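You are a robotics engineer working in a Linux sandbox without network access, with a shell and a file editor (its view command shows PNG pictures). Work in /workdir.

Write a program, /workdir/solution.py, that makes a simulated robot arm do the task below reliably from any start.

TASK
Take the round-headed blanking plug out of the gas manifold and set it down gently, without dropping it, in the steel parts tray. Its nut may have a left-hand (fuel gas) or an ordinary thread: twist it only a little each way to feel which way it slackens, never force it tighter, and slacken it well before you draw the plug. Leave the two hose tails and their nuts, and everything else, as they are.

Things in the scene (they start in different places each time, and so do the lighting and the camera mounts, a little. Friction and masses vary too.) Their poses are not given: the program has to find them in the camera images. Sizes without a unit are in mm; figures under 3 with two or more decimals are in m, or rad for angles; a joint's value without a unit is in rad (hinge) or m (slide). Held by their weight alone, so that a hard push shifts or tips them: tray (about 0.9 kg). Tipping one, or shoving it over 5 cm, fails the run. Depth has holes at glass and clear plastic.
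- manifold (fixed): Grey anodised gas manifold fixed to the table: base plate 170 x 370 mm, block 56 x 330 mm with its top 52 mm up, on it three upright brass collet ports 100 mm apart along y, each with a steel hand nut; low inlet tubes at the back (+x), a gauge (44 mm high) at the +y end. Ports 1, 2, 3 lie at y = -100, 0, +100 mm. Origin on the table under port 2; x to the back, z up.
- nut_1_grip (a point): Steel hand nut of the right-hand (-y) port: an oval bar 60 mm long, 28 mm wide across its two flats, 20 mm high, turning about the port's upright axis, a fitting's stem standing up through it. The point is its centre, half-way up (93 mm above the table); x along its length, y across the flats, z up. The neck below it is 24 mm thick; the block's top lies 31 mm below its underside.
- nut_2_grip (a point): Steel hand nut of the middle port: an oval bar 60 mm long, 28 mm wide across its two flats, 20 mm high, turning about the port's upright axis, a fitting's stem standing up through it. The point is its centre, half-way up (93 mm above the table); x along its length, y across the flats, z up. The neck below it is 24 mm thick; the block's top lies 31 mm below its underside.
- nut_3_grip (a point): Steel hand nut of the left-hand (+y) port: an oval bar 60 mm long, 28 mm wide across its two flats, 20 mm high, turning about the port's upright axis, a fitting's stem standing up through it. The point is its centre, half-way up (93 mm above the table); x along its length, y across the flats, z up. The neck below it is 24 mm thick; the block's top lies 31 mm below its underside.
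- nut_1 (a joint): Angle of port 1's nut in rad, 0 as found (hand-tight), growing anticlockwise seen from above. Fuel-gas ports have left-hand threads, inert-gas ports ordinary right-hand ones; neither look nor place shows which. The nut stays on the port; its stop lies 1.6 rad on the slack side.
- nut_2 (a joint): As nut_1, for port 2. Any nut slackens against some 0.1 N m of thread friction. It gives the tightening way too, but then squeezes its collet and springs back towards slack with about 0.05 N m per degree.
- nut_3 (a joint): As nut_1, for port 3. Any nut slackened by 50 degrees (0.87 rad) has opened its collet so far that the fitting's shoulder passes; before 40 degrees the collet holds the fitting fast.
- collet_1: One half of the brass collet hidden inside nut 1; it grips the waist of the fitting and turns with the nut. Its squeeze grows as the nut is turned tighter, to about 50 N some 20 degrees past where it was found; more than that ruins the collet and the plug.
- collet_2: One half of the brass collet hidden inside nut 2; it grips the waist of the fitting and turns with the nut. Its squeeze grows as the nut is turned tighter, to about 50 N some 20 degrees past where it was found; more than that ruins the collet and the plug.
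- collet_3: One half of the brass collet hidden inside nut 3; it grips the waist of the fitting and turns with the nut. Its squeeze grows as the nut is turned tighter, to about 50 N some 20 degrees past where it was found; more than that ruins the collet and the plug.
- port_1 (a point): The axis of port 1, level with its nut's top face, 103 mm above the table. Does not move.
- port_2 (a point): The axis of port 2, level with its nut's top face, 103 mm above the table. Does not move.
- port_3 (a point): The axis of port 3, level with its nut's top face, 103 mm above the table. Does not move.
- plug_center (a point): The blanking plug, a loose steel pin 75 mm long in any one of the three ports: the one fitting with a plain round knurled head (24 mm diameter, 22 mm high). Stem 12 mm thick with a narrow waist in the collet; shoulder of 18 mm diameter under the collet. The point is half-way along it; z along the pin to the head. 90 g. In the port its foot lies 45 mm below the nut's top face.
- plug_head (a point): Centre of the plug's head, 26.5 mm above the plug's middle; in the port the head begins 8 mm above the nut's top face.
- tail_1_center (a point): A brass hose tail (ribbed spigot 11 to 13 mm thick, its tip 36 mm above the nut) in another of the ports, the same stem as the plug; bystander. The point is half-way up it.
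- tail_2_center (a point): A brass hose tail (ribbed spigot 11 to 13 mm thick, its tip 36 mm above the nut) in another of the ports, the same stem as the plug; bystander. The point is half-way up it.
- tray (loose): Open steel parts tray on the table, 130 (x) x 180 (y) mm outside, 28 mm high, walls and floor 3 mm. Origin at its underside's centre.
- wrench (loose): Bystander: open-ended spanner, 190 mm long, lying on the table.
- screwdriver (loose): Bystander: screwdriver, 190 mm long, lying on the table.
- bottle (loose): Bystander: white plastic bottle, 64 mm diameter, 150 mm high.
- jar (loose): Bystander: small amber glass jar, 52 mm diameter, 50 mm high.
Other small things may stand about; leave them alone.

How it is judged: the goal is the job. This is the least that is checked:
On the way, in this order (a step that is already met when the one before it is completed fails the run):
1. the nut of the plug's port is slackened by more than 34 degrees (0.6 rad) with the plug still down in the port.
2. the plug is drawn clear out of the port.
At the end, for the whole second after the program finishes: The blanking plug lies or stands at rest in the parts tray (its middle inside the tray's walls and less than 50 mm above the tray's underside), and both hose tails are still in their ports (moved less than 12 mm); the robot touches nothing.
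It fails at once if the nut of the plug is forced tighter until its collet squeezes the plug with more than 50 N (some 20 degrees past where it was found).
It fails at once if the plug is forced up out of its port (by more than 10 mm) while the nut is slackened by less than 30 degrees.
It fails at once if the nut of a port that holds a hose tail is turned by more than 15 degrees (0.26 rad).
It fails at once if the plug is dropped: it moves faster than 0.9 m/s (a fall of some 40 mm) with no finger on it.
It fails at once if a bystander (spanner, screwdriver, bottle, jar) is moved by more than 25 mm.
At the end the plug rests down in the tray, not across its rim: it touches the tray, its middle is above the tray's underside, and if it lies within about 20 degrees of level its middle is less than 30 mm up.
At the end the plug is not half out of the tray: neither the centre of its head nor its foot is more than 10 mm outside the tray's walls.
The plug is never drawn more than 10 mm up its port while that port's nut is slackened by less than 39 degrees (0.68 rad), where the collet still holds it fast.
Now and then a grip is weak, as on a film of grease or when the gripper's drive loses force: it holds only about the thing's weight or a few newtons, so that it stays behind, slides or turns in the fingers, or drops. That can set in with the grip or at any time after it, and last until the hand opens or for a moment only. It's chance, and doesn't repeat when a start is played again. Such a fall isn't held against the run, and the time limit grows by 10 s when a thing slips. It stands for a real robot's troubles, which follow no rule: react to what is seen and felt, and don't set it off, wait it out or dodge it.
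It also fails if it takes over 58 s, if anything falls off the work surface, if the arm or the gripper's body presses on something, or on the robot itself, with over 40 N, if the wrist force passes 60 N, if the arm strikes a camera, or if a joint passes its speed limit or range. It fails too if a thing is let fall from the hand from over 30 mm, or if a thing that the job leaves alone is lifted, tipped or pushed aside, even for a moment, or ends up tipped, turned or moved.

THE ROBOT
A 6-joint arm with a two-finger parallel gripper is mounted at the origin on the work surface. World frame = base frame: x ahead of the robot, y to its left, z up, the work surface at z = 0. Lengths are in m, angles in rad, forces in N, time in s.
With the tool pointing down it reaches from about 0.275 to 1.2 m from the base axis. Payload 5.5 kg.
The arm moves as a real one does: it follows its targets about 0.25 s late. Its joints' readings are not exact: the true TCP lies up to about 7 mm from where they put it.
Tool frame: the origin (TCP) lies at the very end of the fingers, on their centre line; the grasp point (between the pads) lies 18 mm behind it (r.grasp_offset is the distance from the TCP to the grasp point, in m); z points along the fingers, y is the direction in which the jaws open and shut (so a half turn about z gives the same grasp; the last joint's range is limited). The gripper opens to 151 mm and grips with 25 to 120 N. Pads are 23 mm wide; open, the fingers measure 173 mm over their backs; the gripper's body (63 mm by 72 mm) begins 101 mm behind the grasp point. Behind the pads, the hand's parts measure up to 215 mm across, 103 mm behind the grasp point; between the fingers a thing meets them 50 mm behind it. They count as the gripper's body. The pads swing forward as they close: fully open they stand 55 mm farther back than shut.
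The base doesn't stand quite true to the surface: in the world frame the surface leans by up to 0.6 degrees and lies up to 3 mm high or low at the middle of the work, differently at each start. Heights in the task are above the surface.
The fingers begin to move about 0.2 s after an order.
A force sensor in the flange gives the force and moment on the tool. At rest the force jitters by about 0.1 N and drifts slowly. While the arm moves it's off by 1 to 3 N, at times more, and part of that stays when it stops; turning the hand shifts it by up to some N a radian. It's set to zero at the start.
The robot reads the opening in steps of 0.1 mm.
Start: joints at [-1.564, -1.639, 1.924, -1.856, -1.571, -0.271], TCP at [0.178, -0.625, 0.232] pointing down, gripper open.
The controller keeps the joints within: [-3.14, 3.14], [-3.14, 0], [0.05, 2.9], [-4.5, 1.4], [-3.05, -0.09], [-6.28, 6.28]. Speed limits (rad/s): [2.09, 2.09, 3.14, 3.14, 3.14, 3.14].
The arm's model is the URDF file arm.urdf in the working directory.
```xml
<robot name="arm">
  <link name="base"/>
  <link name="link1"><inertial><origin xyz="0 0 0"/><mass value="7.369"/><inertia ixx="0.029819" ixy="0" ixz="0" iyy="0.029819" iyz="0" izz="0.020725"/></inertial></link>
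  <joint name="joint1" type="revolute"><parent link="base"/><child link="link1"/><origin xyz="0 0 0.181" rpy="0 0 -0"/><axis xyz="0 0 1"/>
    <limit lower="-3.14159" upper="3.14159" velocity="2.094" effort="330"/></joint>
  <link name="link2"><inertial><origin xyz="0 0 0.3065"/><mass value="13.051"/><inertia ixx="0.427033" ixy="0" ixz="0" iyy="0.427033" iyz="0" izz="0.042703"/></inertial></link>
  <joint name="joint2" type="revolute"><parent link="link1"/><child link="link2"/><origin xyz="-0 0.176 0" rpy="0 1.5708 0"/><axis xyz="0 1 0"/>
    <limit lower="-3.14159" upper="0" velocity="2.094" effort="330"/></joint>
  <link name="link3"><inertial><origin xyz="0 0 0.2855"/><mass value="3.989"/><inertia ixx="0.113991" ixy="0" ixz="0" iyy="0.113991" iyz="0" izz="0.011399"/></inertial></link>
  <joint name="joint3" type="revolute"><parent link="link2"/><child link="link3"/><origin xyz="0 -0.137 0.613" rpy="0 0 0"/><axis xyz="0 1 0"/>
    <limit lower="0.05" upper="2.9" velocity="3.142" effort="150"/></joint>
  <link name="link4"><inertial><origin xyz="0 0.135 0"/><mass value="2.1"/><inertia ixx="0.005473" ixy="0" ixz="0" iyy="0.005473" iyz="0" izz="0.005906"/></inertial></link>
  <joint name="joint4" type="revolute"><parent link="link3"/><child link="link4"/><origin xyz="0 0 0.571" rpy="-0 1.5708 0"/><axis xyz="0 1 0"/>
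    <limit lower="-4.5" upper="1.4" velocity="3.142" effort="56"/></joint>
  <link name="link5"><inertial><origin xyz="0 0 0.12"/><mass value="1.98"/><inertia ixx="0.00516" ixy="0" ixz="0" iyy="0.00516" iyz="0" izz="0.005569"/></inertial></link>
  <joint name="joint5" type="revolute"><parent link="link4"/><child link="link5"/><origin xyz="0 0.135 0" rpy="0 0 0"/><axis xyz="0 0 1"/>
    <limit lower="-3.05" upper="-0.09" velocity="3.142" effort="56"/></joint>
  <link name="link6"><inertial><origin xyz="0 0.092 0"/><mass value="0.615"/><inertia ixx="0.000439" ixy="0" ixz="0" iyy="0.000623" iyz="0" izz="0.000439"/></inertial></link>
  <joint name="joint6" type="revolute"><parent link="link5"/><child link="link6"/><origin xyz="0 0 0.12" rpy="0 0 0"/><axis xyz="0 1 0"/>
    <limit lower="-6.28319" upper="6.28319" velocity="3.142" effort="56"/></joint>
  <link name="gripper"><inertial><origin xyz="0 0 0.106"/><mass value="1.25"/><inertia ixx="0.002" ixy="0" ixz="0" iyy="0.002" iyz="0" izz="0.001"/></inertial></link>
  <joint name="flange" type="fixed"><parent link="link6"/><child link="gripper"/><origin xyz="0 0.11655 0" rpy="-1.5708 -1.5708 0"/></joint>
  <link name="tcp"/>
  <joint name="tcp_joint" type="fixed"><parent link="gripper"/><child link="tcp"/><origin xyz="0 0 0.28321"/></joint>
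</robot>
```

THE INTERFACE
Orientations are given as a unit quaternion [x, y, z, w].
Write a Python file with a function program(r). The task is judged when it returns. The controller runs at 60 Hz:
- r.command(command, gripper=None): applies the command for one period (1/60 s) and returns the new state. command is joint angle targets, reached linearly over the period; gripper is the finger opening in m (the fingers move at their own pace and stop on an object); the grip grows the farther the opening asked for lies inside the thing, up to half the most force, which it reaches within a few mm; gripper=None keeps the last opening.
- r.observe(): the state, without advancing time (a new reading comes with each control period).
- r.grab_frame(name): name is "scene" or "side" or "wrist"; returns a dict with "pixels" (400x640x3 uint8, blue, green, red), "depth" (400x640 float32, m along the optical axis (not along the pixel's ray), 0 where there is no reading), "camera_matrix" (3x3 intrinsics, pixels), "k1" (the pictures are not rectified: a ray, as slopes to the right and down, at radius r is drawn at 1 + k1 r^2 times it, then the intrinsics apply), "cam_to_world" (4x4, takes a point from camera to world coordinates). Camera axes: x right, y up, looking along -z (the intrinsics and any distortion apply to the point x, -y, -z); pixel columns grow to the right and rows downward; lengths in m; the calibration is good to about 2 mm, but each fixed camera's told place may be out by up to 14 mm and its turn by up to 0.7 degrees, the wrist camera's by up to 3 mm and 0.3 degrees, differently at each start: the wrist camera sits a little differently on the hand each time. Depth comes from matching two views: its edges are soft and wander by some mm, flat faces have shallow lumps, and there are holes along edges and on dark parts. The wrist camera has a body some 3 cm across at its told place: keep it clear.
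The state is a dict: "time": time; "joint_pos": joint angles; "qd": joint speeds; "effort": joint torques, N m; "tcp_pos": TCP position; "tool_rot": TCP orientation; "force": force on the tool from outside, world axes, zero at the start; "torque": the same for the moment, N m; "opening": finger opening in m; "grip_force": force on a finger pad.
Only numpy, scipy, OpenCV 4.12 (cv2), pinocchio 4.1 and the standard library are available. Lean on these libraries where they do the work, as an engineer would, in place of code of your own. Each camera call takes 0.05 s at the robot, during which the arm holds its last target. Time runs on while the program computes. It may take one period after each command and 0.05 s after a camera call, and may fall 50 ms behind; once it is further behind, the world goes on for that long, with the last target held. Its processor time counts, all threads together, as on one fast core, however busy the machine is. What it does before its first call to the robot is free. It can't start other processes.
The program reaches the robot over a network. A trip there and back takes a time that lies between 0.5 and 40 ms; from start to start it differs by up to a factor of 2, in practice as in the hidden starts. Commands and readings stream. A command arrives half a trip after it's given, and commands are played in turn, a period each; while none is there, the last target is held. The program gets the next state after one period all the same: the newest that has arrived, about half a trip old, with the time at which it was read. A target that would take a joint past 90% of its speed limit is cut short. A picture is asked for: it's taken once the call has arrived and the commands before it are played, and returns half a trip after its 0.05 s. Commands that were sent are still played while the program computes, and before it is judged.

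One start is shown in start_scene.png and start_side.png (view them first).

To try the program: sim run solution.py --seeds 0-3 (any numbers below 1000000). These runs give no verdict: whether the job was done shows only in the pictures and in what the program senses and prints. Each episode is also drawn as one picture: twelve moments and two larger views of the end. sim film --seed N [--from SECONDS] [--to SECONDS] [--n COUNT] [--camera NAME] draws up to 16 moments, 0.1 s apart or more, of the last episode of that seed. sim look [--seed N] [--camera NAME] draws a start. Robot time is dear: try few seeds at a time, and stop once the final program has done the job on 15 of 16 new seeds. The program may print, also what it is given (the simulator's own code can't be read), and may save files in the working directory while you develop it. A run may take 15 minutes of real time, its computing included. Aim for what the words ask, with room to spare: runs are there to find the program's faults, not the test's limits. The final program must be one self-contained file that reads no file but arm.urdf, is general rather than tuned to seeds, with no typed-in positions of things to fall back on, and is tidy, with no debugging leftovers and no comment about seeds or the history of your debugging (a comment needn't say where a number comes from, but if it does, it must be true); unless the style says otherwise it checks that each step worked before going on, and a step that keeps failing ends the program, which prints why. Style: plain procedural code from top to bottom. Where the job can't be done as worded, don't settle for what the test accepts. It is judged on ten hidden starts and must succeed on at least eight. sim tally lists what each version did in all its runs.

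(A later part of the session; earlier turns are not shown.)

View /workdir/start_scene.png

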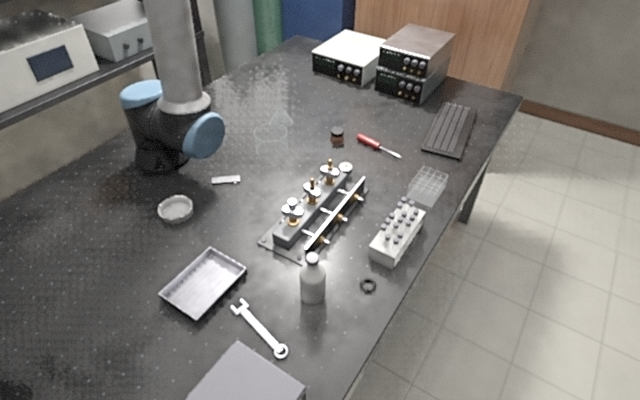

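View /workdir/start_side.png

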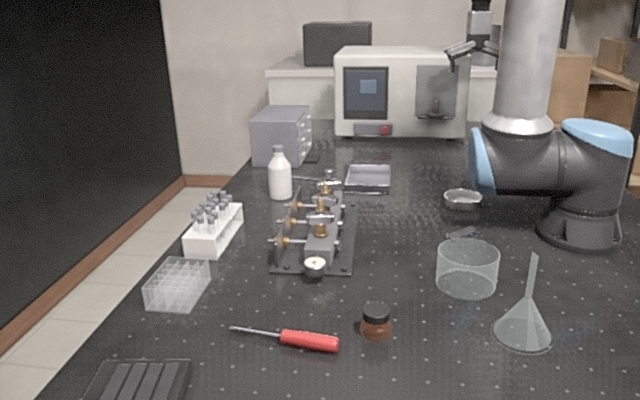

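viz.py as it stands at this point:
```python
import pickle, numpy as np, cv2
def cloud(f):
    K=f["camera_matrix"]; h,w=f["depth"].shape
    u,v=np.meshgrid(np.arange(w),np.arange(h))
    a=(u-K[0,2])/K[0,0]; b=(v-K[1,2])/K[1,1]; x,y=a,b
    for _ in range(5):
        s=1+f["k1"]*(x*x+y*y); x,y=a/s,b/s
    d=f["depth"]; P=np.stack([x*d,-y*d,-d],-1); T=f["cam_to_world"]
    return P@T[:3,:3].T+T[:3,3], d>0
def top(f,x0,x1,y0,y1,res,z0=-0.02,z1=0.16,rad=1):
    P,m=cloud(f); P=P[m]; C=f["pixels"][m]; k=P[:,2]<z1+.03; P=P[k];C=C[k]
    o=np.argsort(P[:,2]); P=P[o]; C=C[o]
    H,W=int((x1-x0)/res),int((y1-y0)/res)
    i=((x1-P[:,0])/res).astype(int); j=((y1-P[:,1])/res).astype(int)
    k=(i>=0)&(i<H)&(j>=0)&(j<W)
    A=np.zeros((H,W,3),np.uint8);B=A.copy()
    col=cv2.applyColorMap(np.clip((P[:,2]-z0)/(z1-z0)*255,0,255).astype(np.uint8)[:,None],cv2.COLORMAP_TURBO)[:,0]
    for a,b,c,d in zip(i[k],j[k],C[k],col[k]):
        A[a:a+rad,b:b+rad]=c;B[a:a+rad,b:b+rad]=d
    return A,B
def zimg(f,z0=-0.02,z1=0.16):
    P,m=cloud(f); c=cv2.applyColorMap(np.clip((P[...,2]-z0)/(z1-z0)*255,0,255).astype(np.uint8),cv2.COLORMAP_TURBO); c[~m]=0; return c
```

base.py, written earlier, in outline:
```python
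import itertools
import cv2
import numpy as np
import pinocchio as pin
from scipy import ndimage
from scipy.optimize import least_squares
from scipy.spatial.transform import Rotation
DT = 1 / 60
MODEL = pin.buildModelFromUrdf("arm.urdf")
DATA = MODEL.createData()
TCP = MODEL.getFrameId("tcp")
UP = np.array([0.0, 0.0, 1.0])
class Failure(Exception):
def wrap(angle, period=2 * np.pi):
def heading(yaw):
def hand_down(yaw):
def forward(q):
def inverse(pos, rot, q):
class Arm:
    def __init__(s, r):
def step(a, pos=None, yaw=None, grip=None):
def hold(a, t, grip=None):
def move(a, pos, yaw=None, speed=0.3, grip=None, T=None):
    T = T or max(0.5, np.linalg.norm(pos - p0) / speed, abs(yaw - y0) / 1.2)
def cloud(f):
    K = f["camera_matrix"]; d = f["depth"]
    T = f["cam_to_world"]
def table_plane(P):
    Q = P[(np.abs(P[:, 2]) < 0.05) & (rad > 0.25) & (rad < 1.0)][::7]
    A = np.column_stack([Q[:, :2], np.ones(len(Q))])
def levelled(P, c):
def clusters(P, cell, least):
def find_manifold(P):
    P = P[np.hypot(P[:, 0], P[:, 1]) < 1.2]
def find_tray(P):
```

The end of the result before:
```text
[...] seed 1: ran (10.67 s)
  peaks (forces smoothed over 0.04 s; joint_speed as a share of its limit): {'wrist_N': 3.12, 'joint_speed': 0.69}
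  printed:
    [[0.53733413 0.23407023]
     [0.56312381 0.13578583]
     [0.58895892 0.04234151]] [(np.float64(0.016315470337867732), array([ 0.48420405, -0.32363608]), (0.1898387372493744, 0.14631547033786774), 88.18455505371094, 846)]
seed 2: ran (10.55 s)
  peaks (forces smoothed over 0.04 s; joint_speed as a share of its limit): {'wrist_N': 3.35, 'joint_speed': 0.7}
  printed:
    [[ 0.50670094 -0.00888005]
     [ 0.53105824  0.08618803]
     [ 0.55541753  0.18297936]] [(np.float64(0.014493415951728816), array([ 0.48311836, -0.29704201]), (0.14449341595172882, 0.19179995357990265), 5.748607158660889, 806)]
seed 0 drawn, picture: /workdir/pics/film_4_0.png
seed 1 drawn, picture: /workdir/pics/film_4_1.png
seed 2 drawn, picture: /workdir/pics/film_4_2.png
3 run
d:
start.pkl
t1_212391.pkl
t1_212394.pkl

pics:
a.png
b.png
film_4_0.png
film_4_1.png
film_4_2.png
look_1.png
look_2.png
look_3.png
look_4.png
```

```bash
cd /workdir; python - <<'E'
from viz import *
import glob
for i,g in enumerate(sorted(glob.glob("d/t1_*"))):
    F,L=pickle.load(open(g,"rb"))
    cv2.imwrite(f"pics/a{i}.png",np.vstack([np.hstack([F[n][0]["pixels"],zimg(F[n][0])]) for n in ("tray","man","a","c")]))
E
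```

View /workdir/pics/a0.png

View /workdir/pics/film_4_0.png

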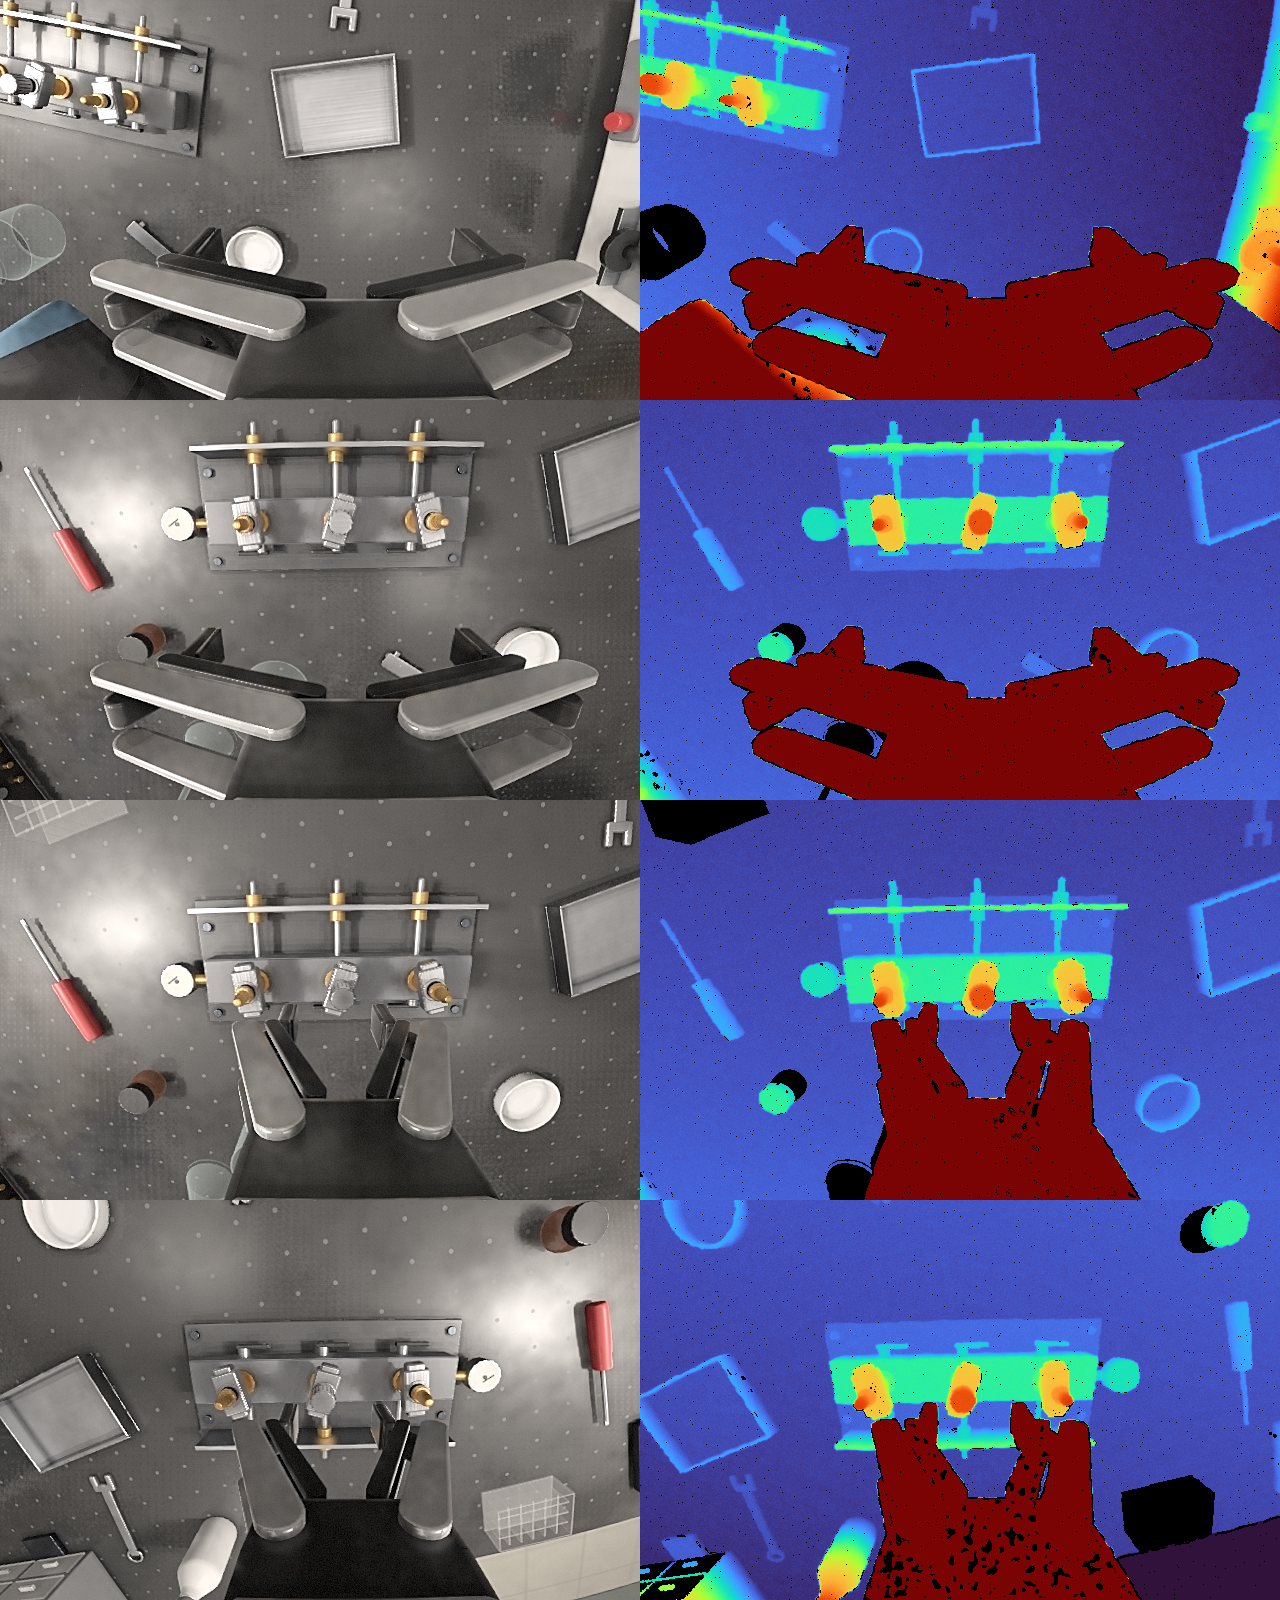

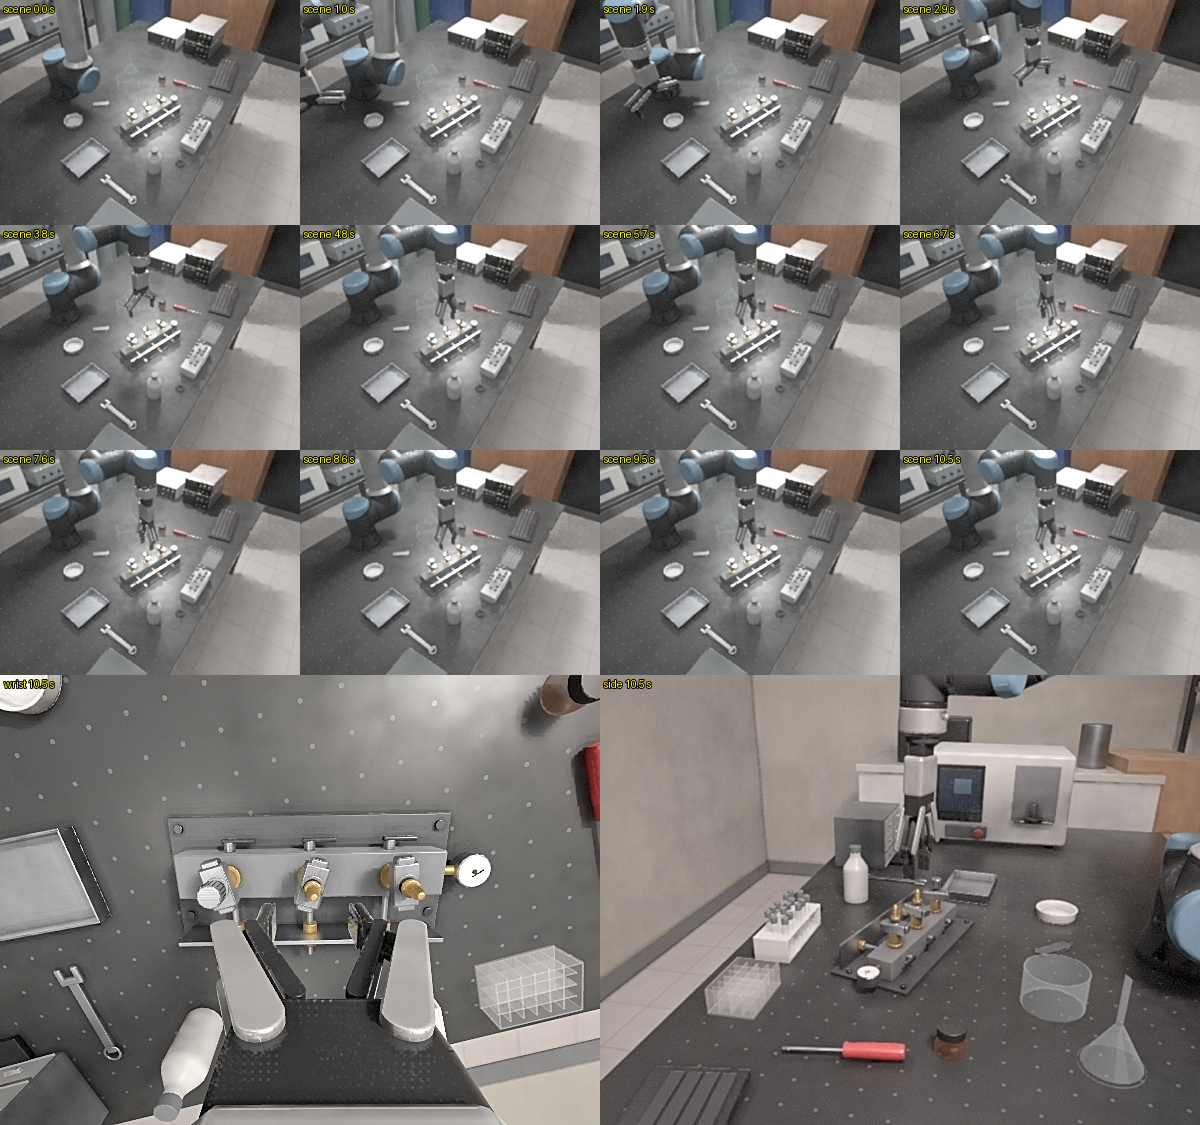

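```bash
cd /workdir; cat > an.py <<'E'
from base import *
import pickle,glob,viz
np.set_printoptions(precision=4,suppress=True,linewidth=160)
rows=[]
for i,g in enumerate(sorted(glob.glob("d/t1_*"))):
    F,L=pickle.load(open(g,"rb"))
    P=cloud(F["scene"][0]); m0=find_manifold(levelled(P,table_plane(P)))
    P=cloud(F["tray"][0]); print(find_tray(levelled(P,table_plane(P))))
    ims=[]
    for n in ("man","a","b","c"):
        f,s=F[n]; P=cloud(f); c=table_plane(P); P=levelled(P,c)
        print(n,c, s["tcp_pos"],s["force"],s["torque"],s["opening"])
        for m in m0:
            Q=P[(np.linalg.norm(P[:,:2]-m,axis=1)<0.055)&(P[:,2]>0.08)&(P[:,2]<0.145)]
            if len(Q)<50: continue
            H=Q[Q[:,2]>0.125]; N=Q[(Q[:,2]>0.093)&(Q[:,2]<0.108)]
            rc=cv2.minAreaRect(N[:,:2].astype(np.float32)*1000)
            w,v=np.linalg.eigh(np.cov(N[:,:2].T))
            print("   head",len(H),H.mean(0)*1000,"medz",np.median(H[:,2]).round(4),np.median(N[:,2]).round(4),"nut",np.array(rc[0]),np.array(rc[1]),round(rc[2],1),np.degrees(wrap(np.arctan2(v[1,1],v[0,1]),np.pi)).round(1))
        A,B=viz.top(f,m0[1][0]-.07,m0[1][0]+.07,m0[1][1]-.15,m0[1][1]+.15,0.0005,0.07,0.14,rad=3)
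        ims.append(np.hstack([A,B]))
    cv2.imwrite(f"pics/a{i}.png",np.vstack(ims))
E
python an.py
```

View /workdir/pics/a0.png

```text
[(np.float64(0.005959520936012264), array([ 0.4868, -0.3111]), (0.13595952093601227, 0.18582110106945038), 7.583378791809082, 1467)]
man [-0.0119  0.0031 -0.0001] [0.4632 0.103  0.1901] [0.6654 1.2926 0.0969] [-0.0423  0.0477  0.0015] 0.150818
   head 144 [506.1241 -17.3787 133.814 ] medz 0.1343 0.1026 nut [504.9668 -22.824 ] [59.1637 37.0614] 1.3 0.4
   head 455 [529.1353  77.8392 132.3785] medz 0.1327 0.1022 nut [527.4779  77.8016] [28.8805 59.6639] 60.9 -31.1
   head 130 [551.0805 173.7759 134.8092] medz 0.1357 0.1025 nut [550.5271 177.0554] [33.0044 59.6515] 82.8 -6.7
a [-0.0121  0.0033  0.0005] [0.5311 0.0862 0.165 ] [0.95   2.1243 0.8685] [-0.0712  0.0492  0.0003] 0.060006
   head 156 [506.6156 -18.6838 133.7823] medz 0.135 0.1024 nut [503.4956 -21.6762] [64.1255 30.0024] 1.7 -3.5
   head 472 [529.6291  77.304  132.3163] medz 0.1328 0.1023 nut [527.1206  77.1176] [30.9522 61.6702] 63.7 -35.1
   head 152 [552.0079 171.8217 134.3312] medz 0.1352 0.1025 nut [547.8778 175.0647] [28.8088 66.4586] 82.5 -4.4
b [-0.01    0.0052 -0.0008] [0.5311 0.0862 0.165 ] [-3.8045  2.6354  0.2076] [-0.0664 -0.0053  0.0145] 0.060006
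   head 94 [506.6121 -17.1291 131.9472] medz 0.1324 0.1027 nut [513.2953 -27.8051] [46.4352 54.9247] 5.4 -19.6
   head 478 [530.8333  76.4007 132.4167] medz 0.133 0.1025 nut [522.9773  74.4176] [45.8128 94.2755] 82.6 -27.0
   head 170 [553.172  172.1673 135.6648] medz 0.137 0.1028 nut [553.1756 172.8508] [27.7979 60.8464] 84.8 -6.3
c [-0.0117  0.007   0.    ] [0.5311 0.0862 0.165 ] [-3.5442 -0.6468 -0.4281] [-0.0521 -0.0033  0.0457] 0.060006
   head 151 [509.4889 -18.5396 133.7313] medz 0.1341 0.1026 nut [511.5973 -20.7452] [65.8778 32.1932] 3.6 3.3
   head 481 [530.8468  76.4403 132.356 ] medz 0.1329 0.1024 nut [530.8519  89.1569] [57.4596 67.4025] 1.3 -36.1
   head 135 [553.6564 172.7228 133.523 ] medz 0.1345 0.1026 nut [555.8054 175.9415] [32.0669 63.7121] 84.9 -10.1
[(np.float64(0.007967777252197272), array([ 0.4782, -0.3159]), (0.18796777725219727, 0.1342902034521103), 87.73956298828125, 1423)]
man [-0.0234 -0.0017  0.009 ] [0.4955 0.1172 0.19  ] [ 1.0527  8.2422 -0.1311] [0.0051 0.0174 0.1362] 0.150818
   head 136 [523.8486 239.7428 134.3082] medz 0.1353 0.1024 nut [521.7801 244.5011] [59.5905 35.1998] 23.1 21.5
   head 454 [552.5676 146.4906 132.2829] medz 0.1327 0.1023 nut [550.491  146.4862] [27.678  59.1527] 88.0 -1.5
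   head 129 [579.7512  52.4516 134.306 ] medz 0.1352 0.1025 nut [579.2874  49.5633] [58.5904 29.87  ] 29.5 29.4
a [-0.0233 -0.0024  0.0096] [0.5631 0.1358 0.165 ] [0.983  7.6497 0.1009] [-0.0109  0.0273  0.1222] 0.060006
   head 156 [526.2413 237.3328 133.4695] medz 0.1341 0.1025 nut [520.1138 226.8586] [78.8532 57.1513] 74.6 28.6
   head 482 [554.1404 145.5941 132.0084] medz 0.1326 0.1021 nut [542.2189 132.5797] [76.723  60.7684] 57.5 -7.1
   head 144 [581.1053  50.5999 133.3467] medz 0.1339 0.1026 nut [573.7289  53.7908] [65.7568 49.033 ] 33.0 25.0
b [-0.0229 -0.0052  0.0097] [0.5631 0.1358 0.165 ] [-7.0585  8.7922  0.3421] [0.0088 0.0728 0.1301] 0.060006
   head 190 [523.5423 236.2895 135.052 ] medz 0.136 0.1026 nut [523.1688 236.5242] [60.008  28.5865] 23.0 22.1
   head 503 [551.3438 141.7683 132.1013] medz 0.1326 0.1022 nut [569.4572 138.081 ] [32.2543 96.1691] 88.1 1.0
   head 128 [578.685   47.4227 133.4993] medz 0.134 0.1026 nut [579.4404  53.483 ] [46.6834 73.419 ] 47.8 15.6
c [-0.0201 -0.0052  0.0082] [0.5631 0.1358 0.165 ] [-7.7025  1.3261  0.1282] [-0.0409  0.0738 -0.0156] 0.060006
   head 151 [526.8116 233.7534 133.471 ] medz 0.1341 0.1023 nut [526.7208 236.0497] [62.7414 32.4565] 29.6 18.0
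   head 501 [554.4653 139.3124 132.0767] medz 0.1326 0.1022 nut [558.9136 142.5957] [66.5958 47.102 ] 34.6 -5.6
   head 146 [582.3625  46.1468 133.8703] medz 0.1344 0.1025 nut [586.5614  43.9908] [65.6118 32.7993] 29.3 33.2
```

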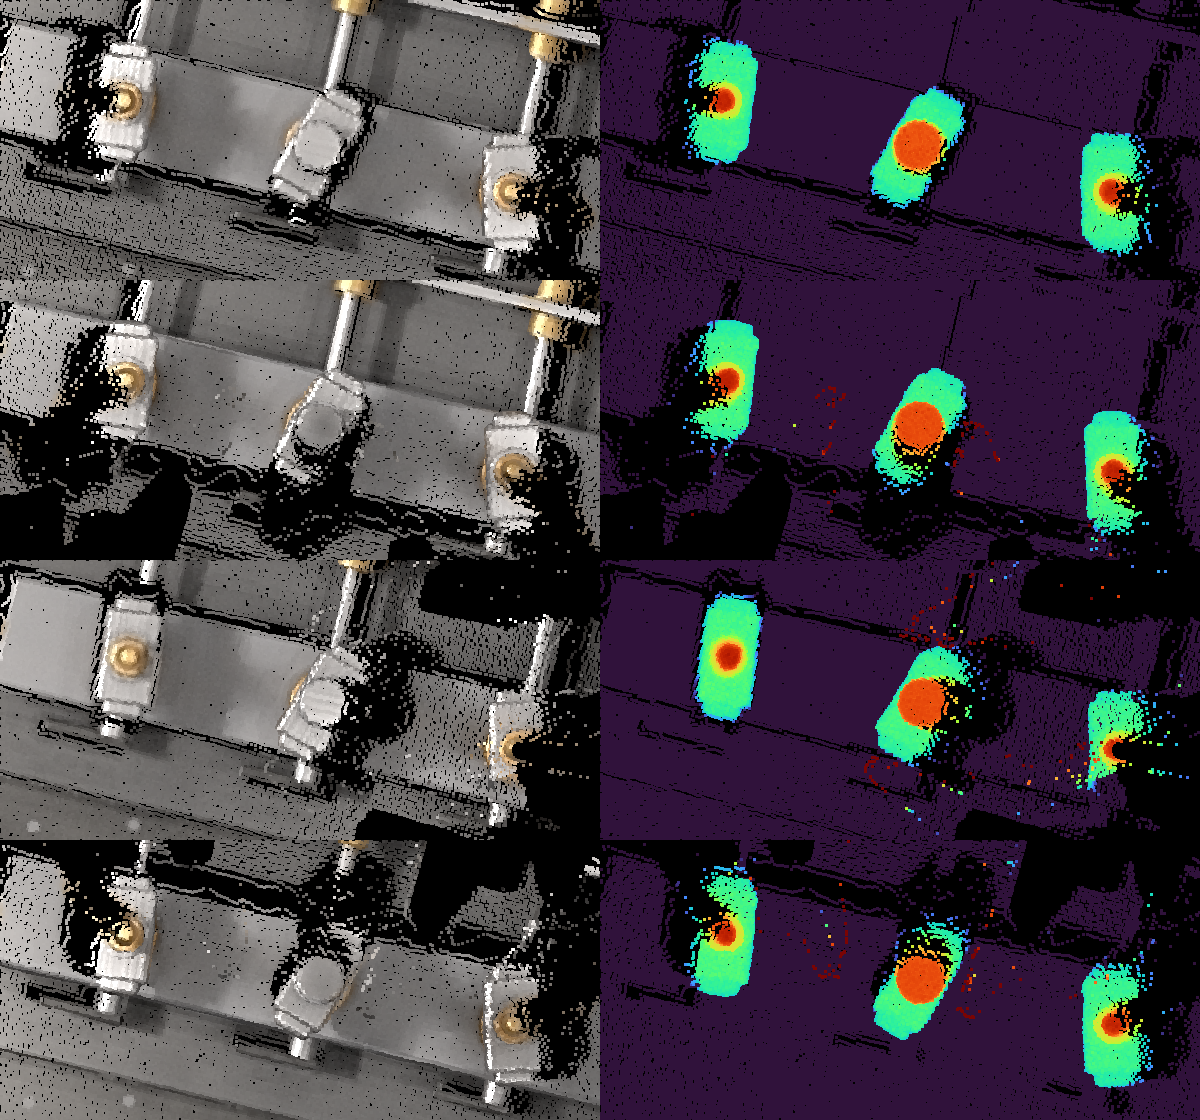

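```bash
cd /workdir; cat >> viz.py <<'E'
def plot(t,series,name,W=1300,H=150):
    im=np.full((H*len(series),W,3),255,np.uint8)
    for k,(lab,Y) in enumerate(series):
        Y=np.asarray(Y).reshape(len(t),-1); lo,hi=Y.min(),Y.max()+1e-9
        X=60+(t-t[0])/(t[-1]-t[0])*(W-70)
        for s in range(int(np.ceil(t[0])),int(t[-1])+1):
            x=int(60+(s-t[0])/(t[-1]-t[0])*(W-70)); cv2.line(im,(x,k*H),(x,k*H+H),(225,225,225)); cv2.putText(im,str(s),(x,k*H+H-2),0,.3,(90,90,90))
        f=lambda y:k*H+H-10-(y-lo)/(hi-lo)*(H-20)
        if lo<0<hi: cv2.line(im,(60,int(f(0))),(W,int(f(0))),(180,180,180))
        for j in range(Y.shape[1]):
            cv2.polylines(im,[np.column_stack([X,f(Y[:,j])]).astype(np.int32)],False,[(0,0,220),(0,150,0),(220,0,0)][j%3])
        cv2.putText(im,"%.3f"%hi,(0,k*H+14),0,.4,0);cv2.putText(im,"%.3f"%lo,(0,k*H+H-8),0,.4,0);cv2.putText(im,lab,(0,k*H+H//2),0,.45,0)
        cv2.line(im,(0,k*H),(W,k*H),0)
    cv2.imwrite(name,im)
E
python - <<'E'
from viz import *
import glob
S=[]
for g in sorted(glob.glob("d/t1_*")):
    F,L=pickle.load(open(g,"rb")); L=L[:580]
    S+=[("yaw",L[:,4]),("err",L[:,1:4]-L[:,5:8]),("F",L[:,9:12]),("T",L[:,12:15]),("open",L[:,15])]
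plot(L[:,0],S,"pics/a.png",H=120)
E
```

View /workdir/pics/a.png

```text
Traceback (most recent call last):
  File "<stdin>", line 7, in <module>
  File "/workdir/viz.py", line 26, in plot
    Y=np.asarray(Y).reshape(len(t),-1); lo,hi=Y.min(),Y.max()+1e-9
ValueError: cannot reshape array of size 521 into shape (528,newaxis)
```

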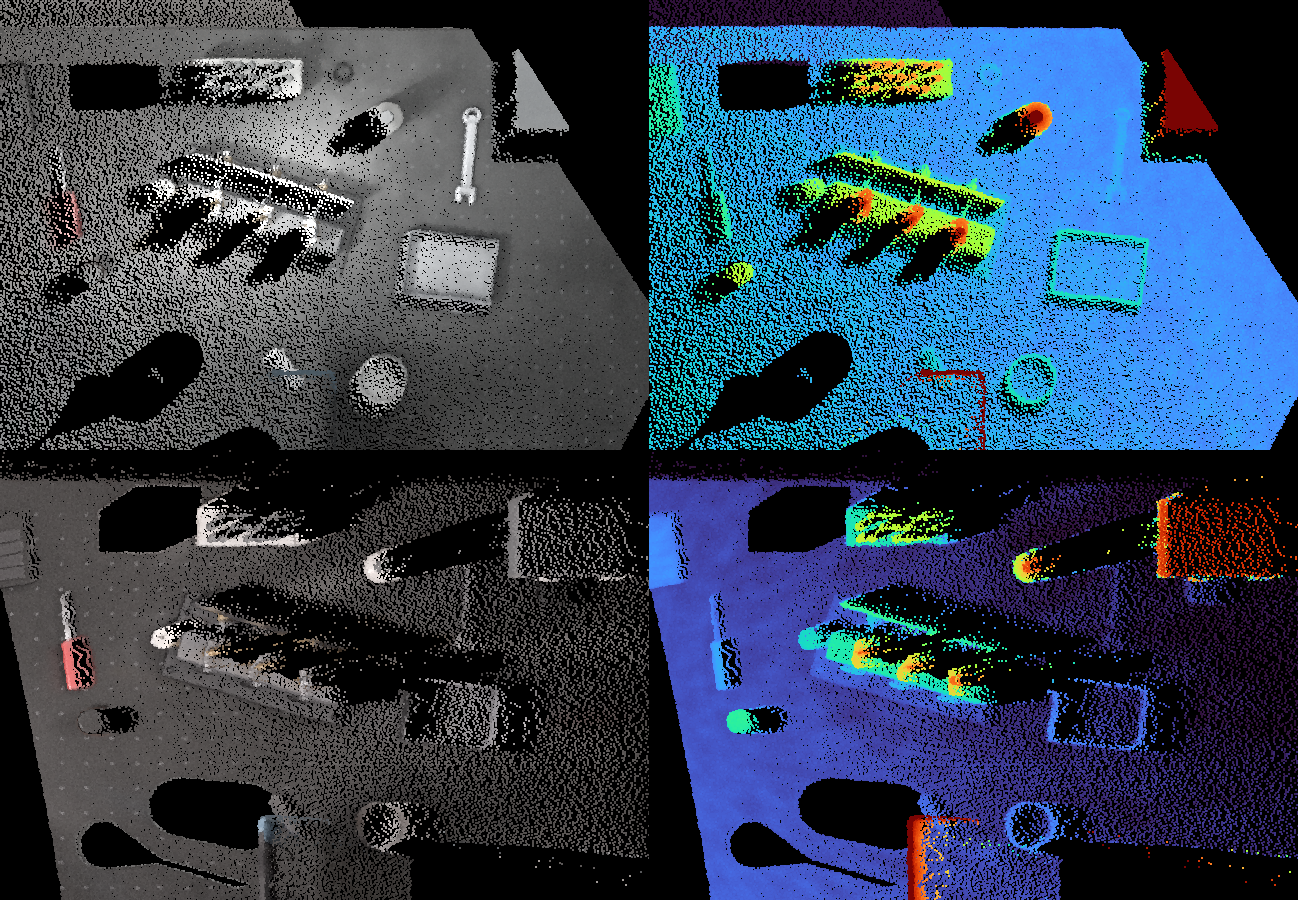

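```bash
cd /workdir; python - <<'E'
from viz import *
import glob
S=[]
for g in sorted(glob.glob("d/t1_*")):
    F,L=pickle.load(open(g,"rb")); L=L[:520]
    S+=[("yaw",L[:,4]),("err",L[:,1:4]-L[:,5:8]),("F",L[:,9:12]),("T",L[:,12:15]),("open",L[:,15])]
plot(L[:,0],S,"pics/a.png",H=120)
E
```

View /workdir/pics/a.png

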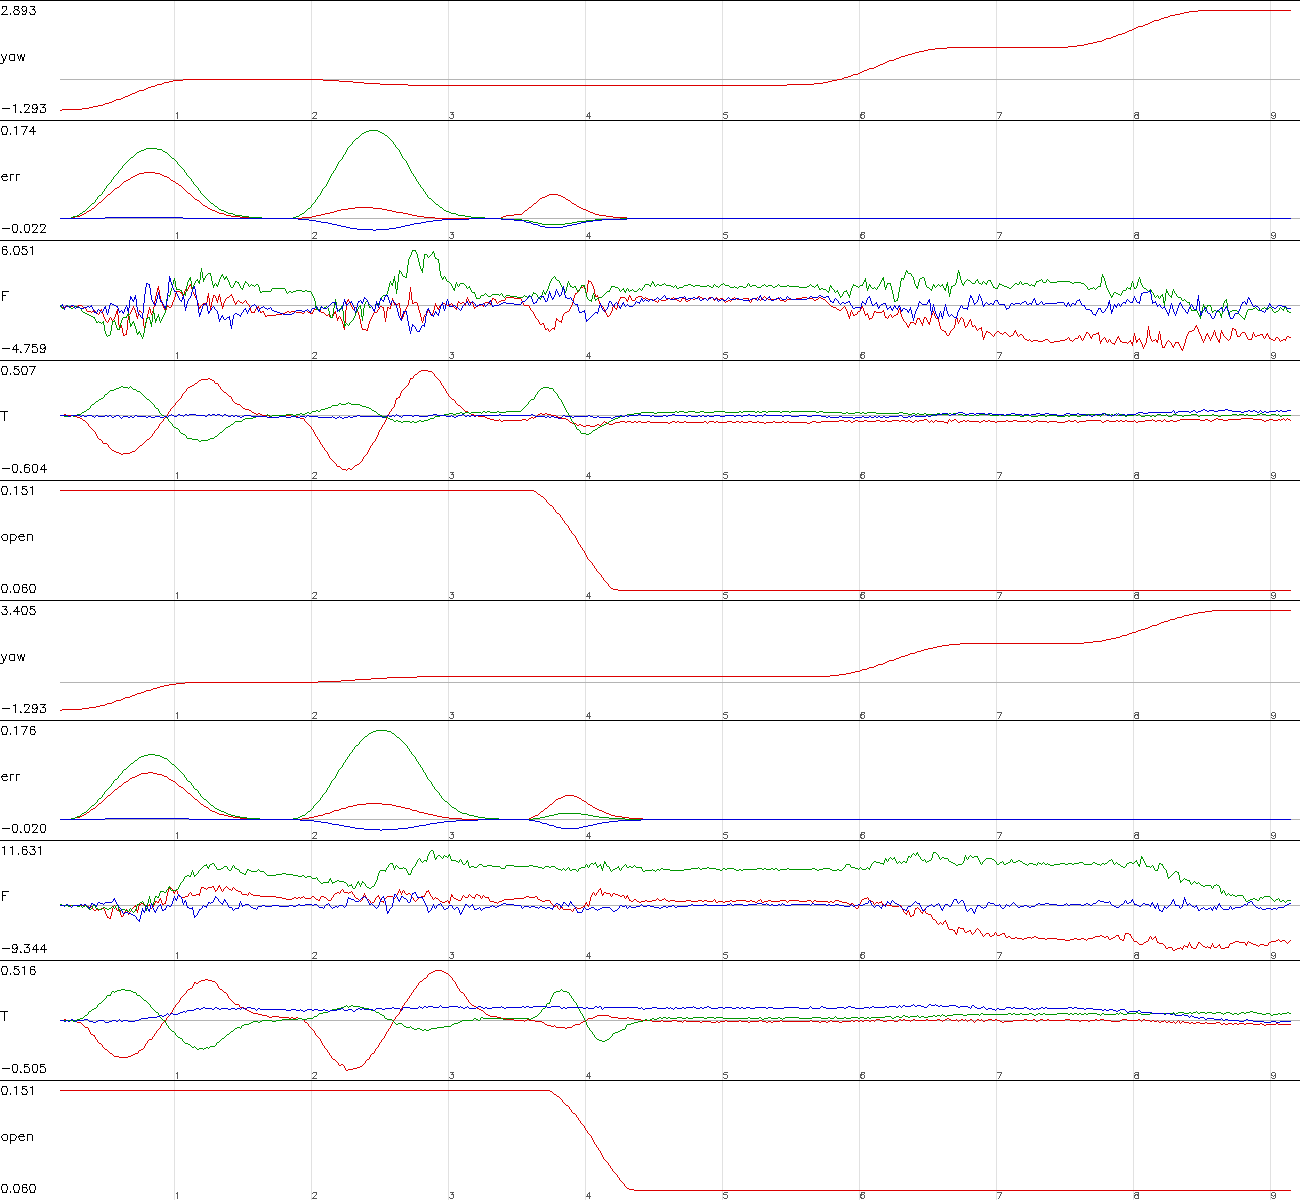

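```bash
cd /workdir; cat > solution.py <<'E'
"""Take the blanking plug out of the gas manifold and stand it in the parts tray."""
import itertools
from types import SimpleNamespace

import cv2
import numpy as np
import pinocchio as pin
from scipy import ndimage

cv2.setNumThreads(1)

DT = 1 / 60
MODEL = pin.buildModelFromUrdf("arm.urdf")
DATA = MODEL.createData()
TCP = MODEL.getFrameId("tcp")
Z = np.array([0.0, 0.0, 1.0])

# Sizes, and heights above the table, in m.
BLOCK_TOP = 0.052
NUT_TOP = 0.103
NUT_WIDTH = 0.028
HEAD_TOP = 0.133
HEAD_WIDTH = 0.024
PLUG_LENGTH = 0.075
TRAY_SIZE = np.array([0.130, 0.180])
TRAY_FLOOR = 0.003

PROBE_ANGLE = np.radians(7)
SLACK_ANGLE = np.radians(70)


class Failure(Exception):
    """A step that cannot be completed."""


def wrap(angle, period=2 * np.pi):
    return (angle + period / 2) % period - period / 2


def heading(yaw):
    return np.array([np.cos(yaw), np.sin(yaw), 0.0])


def unit(v):
    return v / np.linalg.norm(v)


def hand_rotation(yaw, up):
    x = unit(heading(yaw) - (heading(yaw) @ up) * up)
    return np.column_stack([x, np.cross(x, up), -up])


def forward(q):
    pin.framesForwardKinematics(MODEL, DATA, q)
    return DATA.oMf[TCP].translation.copy(), DATA.oMf[TCP].rotation.copy()


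def inverse(pos, rot, q):
    for _ in range(20):
        p, R = forward(q)
        error = np.r_[pos - p, pin.log3(rot @ R.T)]
        if np.abs(error).max() < 1e-6:
            return q
        J = pin.computeFrameJacobian(MODEL, DATA, q, TCP, pin.LOCAL_WORLD_ALIGNED)
        q = q + np.linalg.solve(J, error)
    raise Failure("a pose is out of reach")


def connect(r):
    state = r.observe()
    q = np.array(state["joint_pos"])
    pos, R = forward(q)
    return SimpleNamespace(r=r, state=state, q=q, pos=pos, yaw=np.arctan2(R[1, 0], R[0, 0]), up=Z, jaws=None)


def step(arm):
    arm.q = inverse(arm.pos, hand_rotation(arm.yaw, arm.up), arm.q)
    arm.state = arm.r.command(arm.q, arm.jaws)
    return arm.state


def hold(arm, seconds):
    states = [step(arm) for _ in range(round(seconds / DT))]
    return np.mean([np.r_[s["force"], s["torque"]] for s in states], axis=0)


def move(arm, pos=None, yaw=None, up=None, speed=0.35, seconds=0.4, stop=None):
    p0, y0, u0 = arm.pos, arm.yaw, arm.up
    pos = p0 if pos is None else pos
    yaw = y0 if yaw is None else yaw
    up = u0 if up is None else up
    distance = np.linalg.norm(pos - p0)
    seconds = max(seconds, distance / speed, 1.7 * np.sqrt(distance), abs(yaw - y0) / 1.5)
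    for t in np.linspace(0, 1, int(seconds / DT) + 1)[1:]:
        s = (1 - np.cos(np.pi * t)) / 2
        arm.pos, arm.yaw, arm.up = p0 + s * (pos - p0), y0 + s * (yaw - y0), unit(u0 + s * (up - u0))
        state = step(arm)
        if stop and stop(state):
            return False
    return True


def cloud(frame):
    v, u = np.nonzero(frame["depth"] > 0)
    pixels = np.column_stack([u, v]).astype(np.float32)[:, None]
    rays = cv2.undistortPoints(pixels, frame["camera_matrix"], np.array([frame["k1"], 0, 0, 0]))[:, 0]
    z, T = frame["depth"][v, u], frame["cam_to_world"]
    return np.column_stack([rays[:, 0] * z, -rays[:, 1] * z, -z]) @ T[:3, :3].T + T[:3, 3]


def look(arm, camera):
    if camera == "wrist":
        hold(arm, 0.55)
    frame = arm.r.grab_frame(camera)
    P = cloud(frame)
    P = P[np.hypot(P[:, 0], P[:, 1]) < 1.2]
    low = P[np.abs(P[:, 2]) < 0.05][::7]
    A = np.column_stack([low[:, :2], np.ones(len(low))])
    plane = np.array([0, 0, np.median(low[:, 2])])
    for tolerance in (0.02, 0.01, 0.006, 0.004, 0.003):
        near = np.abs(A @ plane - low[:, 2]) < tolerance
        plane = np.linalg.lstsq(A[near], low[near, 2], rcond=None)[0]
    P[:, 2] -= P[:, :2] @ plane[:2] + plane[2]
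    return P, plane


def in_world(xy, height, plane):
    return np.r_[xy, xy @ plane[:2] + plane[2] + height]


def normal(plane):
    return unit(np.r_[-plane[:2], 1])


def layer(P, low, high):
    return P[(P[:, 2] > low) & (P[:, 2] < high)]


def around(P, xy, radius):
    return P[np.linalg.norm(P[:, :2] - xy[:2], axis=1) < radius]


def clusters(P, cell, least):
    if len(P) == 0:
        return []
    ij = tuple(((P[:, :2] - P[:, :2].min(0)) / cell).astype(int).T)
    grid = np.zeros((ij[0].max() + 1, ij[1].max() + 1), bool)
    grid[ij] = True
    labels = ndimage.label(grid, np.ones((3, 3)))[0][ij]
    return [P[labels == i] for i in np.nonzero(np.bincount(labels) >= least)[0]]


def find_ports(P):
    posts = [c[:, :2].mean(0) for c in clusters(layer(P, 0.085, 0.145), 0.006, 15)
             if np.ptp(c[:, :2], axis=0).max() < 0.1]
    top = layer(P, BLOCK_TOP - 0.008, BLOCK_TOP + 0.008)[:, :2]
    best, best_score = None, 0
    for a, b in itertools.combinations(posts, 2):
        middle = min(posts, key=lambda p: np.linalg.norm(p - (a + b) / 2))
        if abs(np.linalg.norm(b - a) - 0.2) > 0.025 or np.linalg.norm(middle - (a + b) / 2) > 0.018:
            continue
        u, d = unit(b - a), top - middle
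        score = np.sum((np.abs(d @ u) < 0.165) & (np.abs(d @ [-u[1], u[0]]) < 0.028))
        if score > best_score:
            best, best_score = np.array([a, middle, b]), score
    return best


def find_tray(P):
    best, best_error = None, 0.03
    for rim in clusters(layer(P, 0.013, 0.04), 0.006, 60):
        centre, size, angle = cv2.minAreaRect(rim[:, :2].astype(np.float32))
        error = np.abs(np.sort(size) - TRAY_SIZE - 0.005).max()
        if error < best_error and np.hypot(*centre) > 0.2:
            best, best_error = np.array(centre), error
    return best


def camera_above(arm, point, yaw, height):
    return np.r_[point[:2], height] - 0.083 * heading(yaw)


def measure_port(P, xy):
    tops = clusters(around(layer(P, HEAD_TOP - 0.004, HEAD_TOP + 0.003), xy, 0.035), 0.003, 30)
    centre = max(tops, key=len)[:, :2].mean(0)
    nut = max(clusters(around(layer(P, NUT_TOP - 0.006, NUT_TOP + 0.006), centre, 0.036), 0.002, 30), key=len)
    nut = around(layer(P, NUT_TOP - 0.006, NUT_TOP + 0.006), centre, 0.034)[:, :2] - centre
    axis = np.linalg.eigh(nut.T @ nut)[1][:, 1]
    return centre, np.arctan2(axis[1], axis[0])


def program(r):
    arm = connect(r)
    P, plane = look(arm, "scene")
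    ports, tray = find_ports(P), find_tray(P)
    move(arm, camera_above(arm, tray, -np.pi / 2, 0.23), -np.pi / 2)
    P, plane = look(arm, "wrist")
    tray = in_world(find_tray(P), TRAY_FLOOR, plane)
    row = ports[2] - ports[0]
    yaw = arm.yaw + wrap(np.arctan2(row[1], row[0]) + np.pi / 2 - arm.yaw, np.pi)
    yaw = wrap(yaw, np.pi) - np.pi
    move(arm, camera_above(arm, ports[1], yaw, 0.2), yaw)
    P, plane = look(arm, "wrist")
    counts = [len(around(layer(P, HEAD_TOP - 0.004, HEAD_TOP + 0.003), p, 0.04)) for p in ports]
    print(counts)
    xy, nut_yaw = measure_port(P, ports[np.argmax(counts)])
    print(xy, nut_yaw)
    yaw = arm.yaw + wrap(nut_yaw - arm.yaw, np.pi)
    V = []
    for yaw in (yaw, yaw + np.pi):
        move(arm, camera_above(arm, xy, yaw, 0.16), yaw)
        P, plane = look(arm, "wrist")
        c, a = measure_port(P, xy)
        V.append(np.r_[in_world(c, HEAD_TOP, plane), normal(plane), wrap(a - yaw, np.pi)])
    print(np.round(V, 4))
    V = np.mean(V, axis=0)
    head, up, yaw = V[:3], unit(V[3:6]), yaw + V[6]
    at = lambda h: head + (h - HEAD_TOP) * up
    arm.jaws = 0.048
    move(arm, at(0.15), yaw, up, seconds=0.8)
    move(arm, at(0.081), speed=0.1)
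    hold(arm, 0.4)
    zero = hold(arm, 0.2)
    arm.jaws = 0.015
    hold(arm, 1.0)
    print("grip", arm.state["opening"], arm.state["grip_force"], (hold(arm, 0.1) - zero).round(2))
    T = []
    for sign in (1, -1):
        move(arm, yaw=yaw + sign * PROBE_ANGLE, seconds=0.7)
        hold(arm, 0.35)
        T.append(-sign * (hold(arm, 0.1) - zero)[5])
    print("probe", T)
    sign = 1 if T[0] < T[1] else -1
    if abs(T[0] - T[1]) < 0.1:
        return
    move(arm, yaw=yaw + sign * SLACK_ANGLE, seconds=2.2, stop=lambda s: np.linalg.norm(s["force"]) > 40)
    hold(arm, 0.5)
    arm.jaws = 0.045
    hold(arm, 0.5)
    move(arm, at(0.109))
    hold(arm, 0.4)
    zero = hold(arm, 0.2)
    arm.jaws = 0.012
    hold(arm, 0.9)
    move(arm, at(0.19), seconds=2.0, stop=lambda s: np.linalg.norm(s["force"] - zero[:3]) > 25)
    look(arm, "wrist")
    stand = tray + (0.109 - 0.058) * up
    move(arm, np.r_[tray[:2], arm.pos[2]], speed=0.25)
    move(arm, stand + 0.009 * up, speed=0.15)
    look(arm, "wrist")
    zero = hold(arm, 0.2)
    for _ in range(200):
        arm.pos = arm.pos - 0.005 * DT * up
        if step(arm)["force"][2] - zero[2] > 3:
            break
    print("touch", (arm.state["tcp_pos"] - stand) * 1000)
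    arm.pos = np.array(arm.state["tcp_pos"])
    hold(arm, 0.6)
    arm.jaws = 0.05
    hold(arm, 0.7)
    move(arm, arm.pos + 0.08 * up)
    look(arm, "wrist")
    hold(arm, 0.5)
E
cat > dbg_tail.py <<'E'

import pickle as _pk, time as _tm, os as _os
_LOG=[]; _FR=[]
_prog=program
class _R:
    def __init__(s,r): s.r=r; s.grasp_offset=r.grasp_offset; s.last=r.observe()
    def observe(s): return s.r.observe()
    def command(s,q,g=None):
        st=s.last=s.r.command(q,g); p,R=forward(np.array(q)); R2=forward(np.array(st["joint_pos"]))[1]
        _LOG.append(np.r_[st["time"],p,np.arctan2(R[1,0],R[0,0]),st["tcp_pos"],np.arctan2(R2[1,0],R2[0,0]),st["force"],st["torque"],st["opening"],st["grip_force"]]); return st
    def grab_frame(s,n):
        f=s.r.grab_frame(n); _FR.append((n,f,s.last)); return f
def program(r):
    name="d/run_%08x.pkl"%int.from_bytes(_os.urandom(4),"big"); print("LOG",name)
    try: _prog(_R(r))
    finally: _pk.dump((np.array(_LOG),_FR),open(name,"wb"))
E
cat > go.sh <<'E'
cat solution.py dbg_tail.py > dbg.py; sim run dbg.py --seeds $1
E
cat > pl.py <<'E'
from viz import *
import sys
L,FR=pickle.load(open(sys.argv[1],"rb"))
if len(sys.argv)>2: L=L[(L[:,0]>float(sys.argv[2]))&(L[:,0]<float(sys.argv[3]))]
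plot(L[:,0],[("z",L[:,[3,7]]),("yaw",np.unwrap(L[:,[4,8]],axis=0)),("F",L[:,9:12]),("Txy",L[:,12:14]),("Tz",L[:,14]),("open",np.minimum(L[:,15],0.05)),("gripF",L[:,16])],"pics/a.png")
ims=[np.hstack([f["pixels"],zimg(f)]) for n,f,s in FR[-3:]]
cv2.imwrite("pics/b.png",np.vstack(ims))
E
sh go.sh 0-1
```

```text
seed 0: ran (29.87 s)
  peaks (forces smoothed over 0.04 s; joint_speed as a share of its limit): {'wrist_N': 21.0, 'joint_speed': 0.89}
  printed:
    LOG d/run_9f57f49d.pkl
    [448, 53, 67]
    [ 0.53843267 -0.02316413] 3.0871899452903797
    [[ 5.364e-01 -2.330e-02  1.331e-01  1.460e-02 -6.000e-04  9.999e-01
       2.430e-02]
     [ 5.342e-01 -1.920e-02  1.317e-01  1.420e-02 -1.210e-02  9.998e-01
       1.440e-02]]
    grip 0.02555 58.77026863396168 [-8.26  5.22 16.56  2.1   3.36 -0.08]
    probe [np.float64(0.3568139153626606), np.float64(0.11001209741735278)]
    touch [ 0.0054386  -0.00985679  0.85760901]
seed 1: ran (30.59 s)
  peaks (forces smoothed over 0.04 s; joint_speed as a share of its limit): {'wrist_N': 17.59, 'joint_speed': 0.81}
  printed:
    LOG d/run_4f1ad33d.pkl
    [58, 423, 59]
    [0.55586812 0.13830053] 3.12234494687619
    [[0.5548 0.1382 0.1299 0.0203 0.0055 0.9998 0.013 ]
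     [0.5534 0.147  0.1286 0.0228 0.0017 0.9997 0.0028]]
    grip 0.02555 59.03412111103535 [-7.46  1.18 12.94  0.64  3.03 -0.04]
    probe [np.float64(0.11414480482015105), np.float64(0.35286218547915704)]
    touch [-0.01739508  0.01880229  0.63265651]
seed 0 drawn, picture: /workdir/pics/film_6_0.png
seed 1 drawn, picture: /workdir/pics/film_6_1.png
2 run
```

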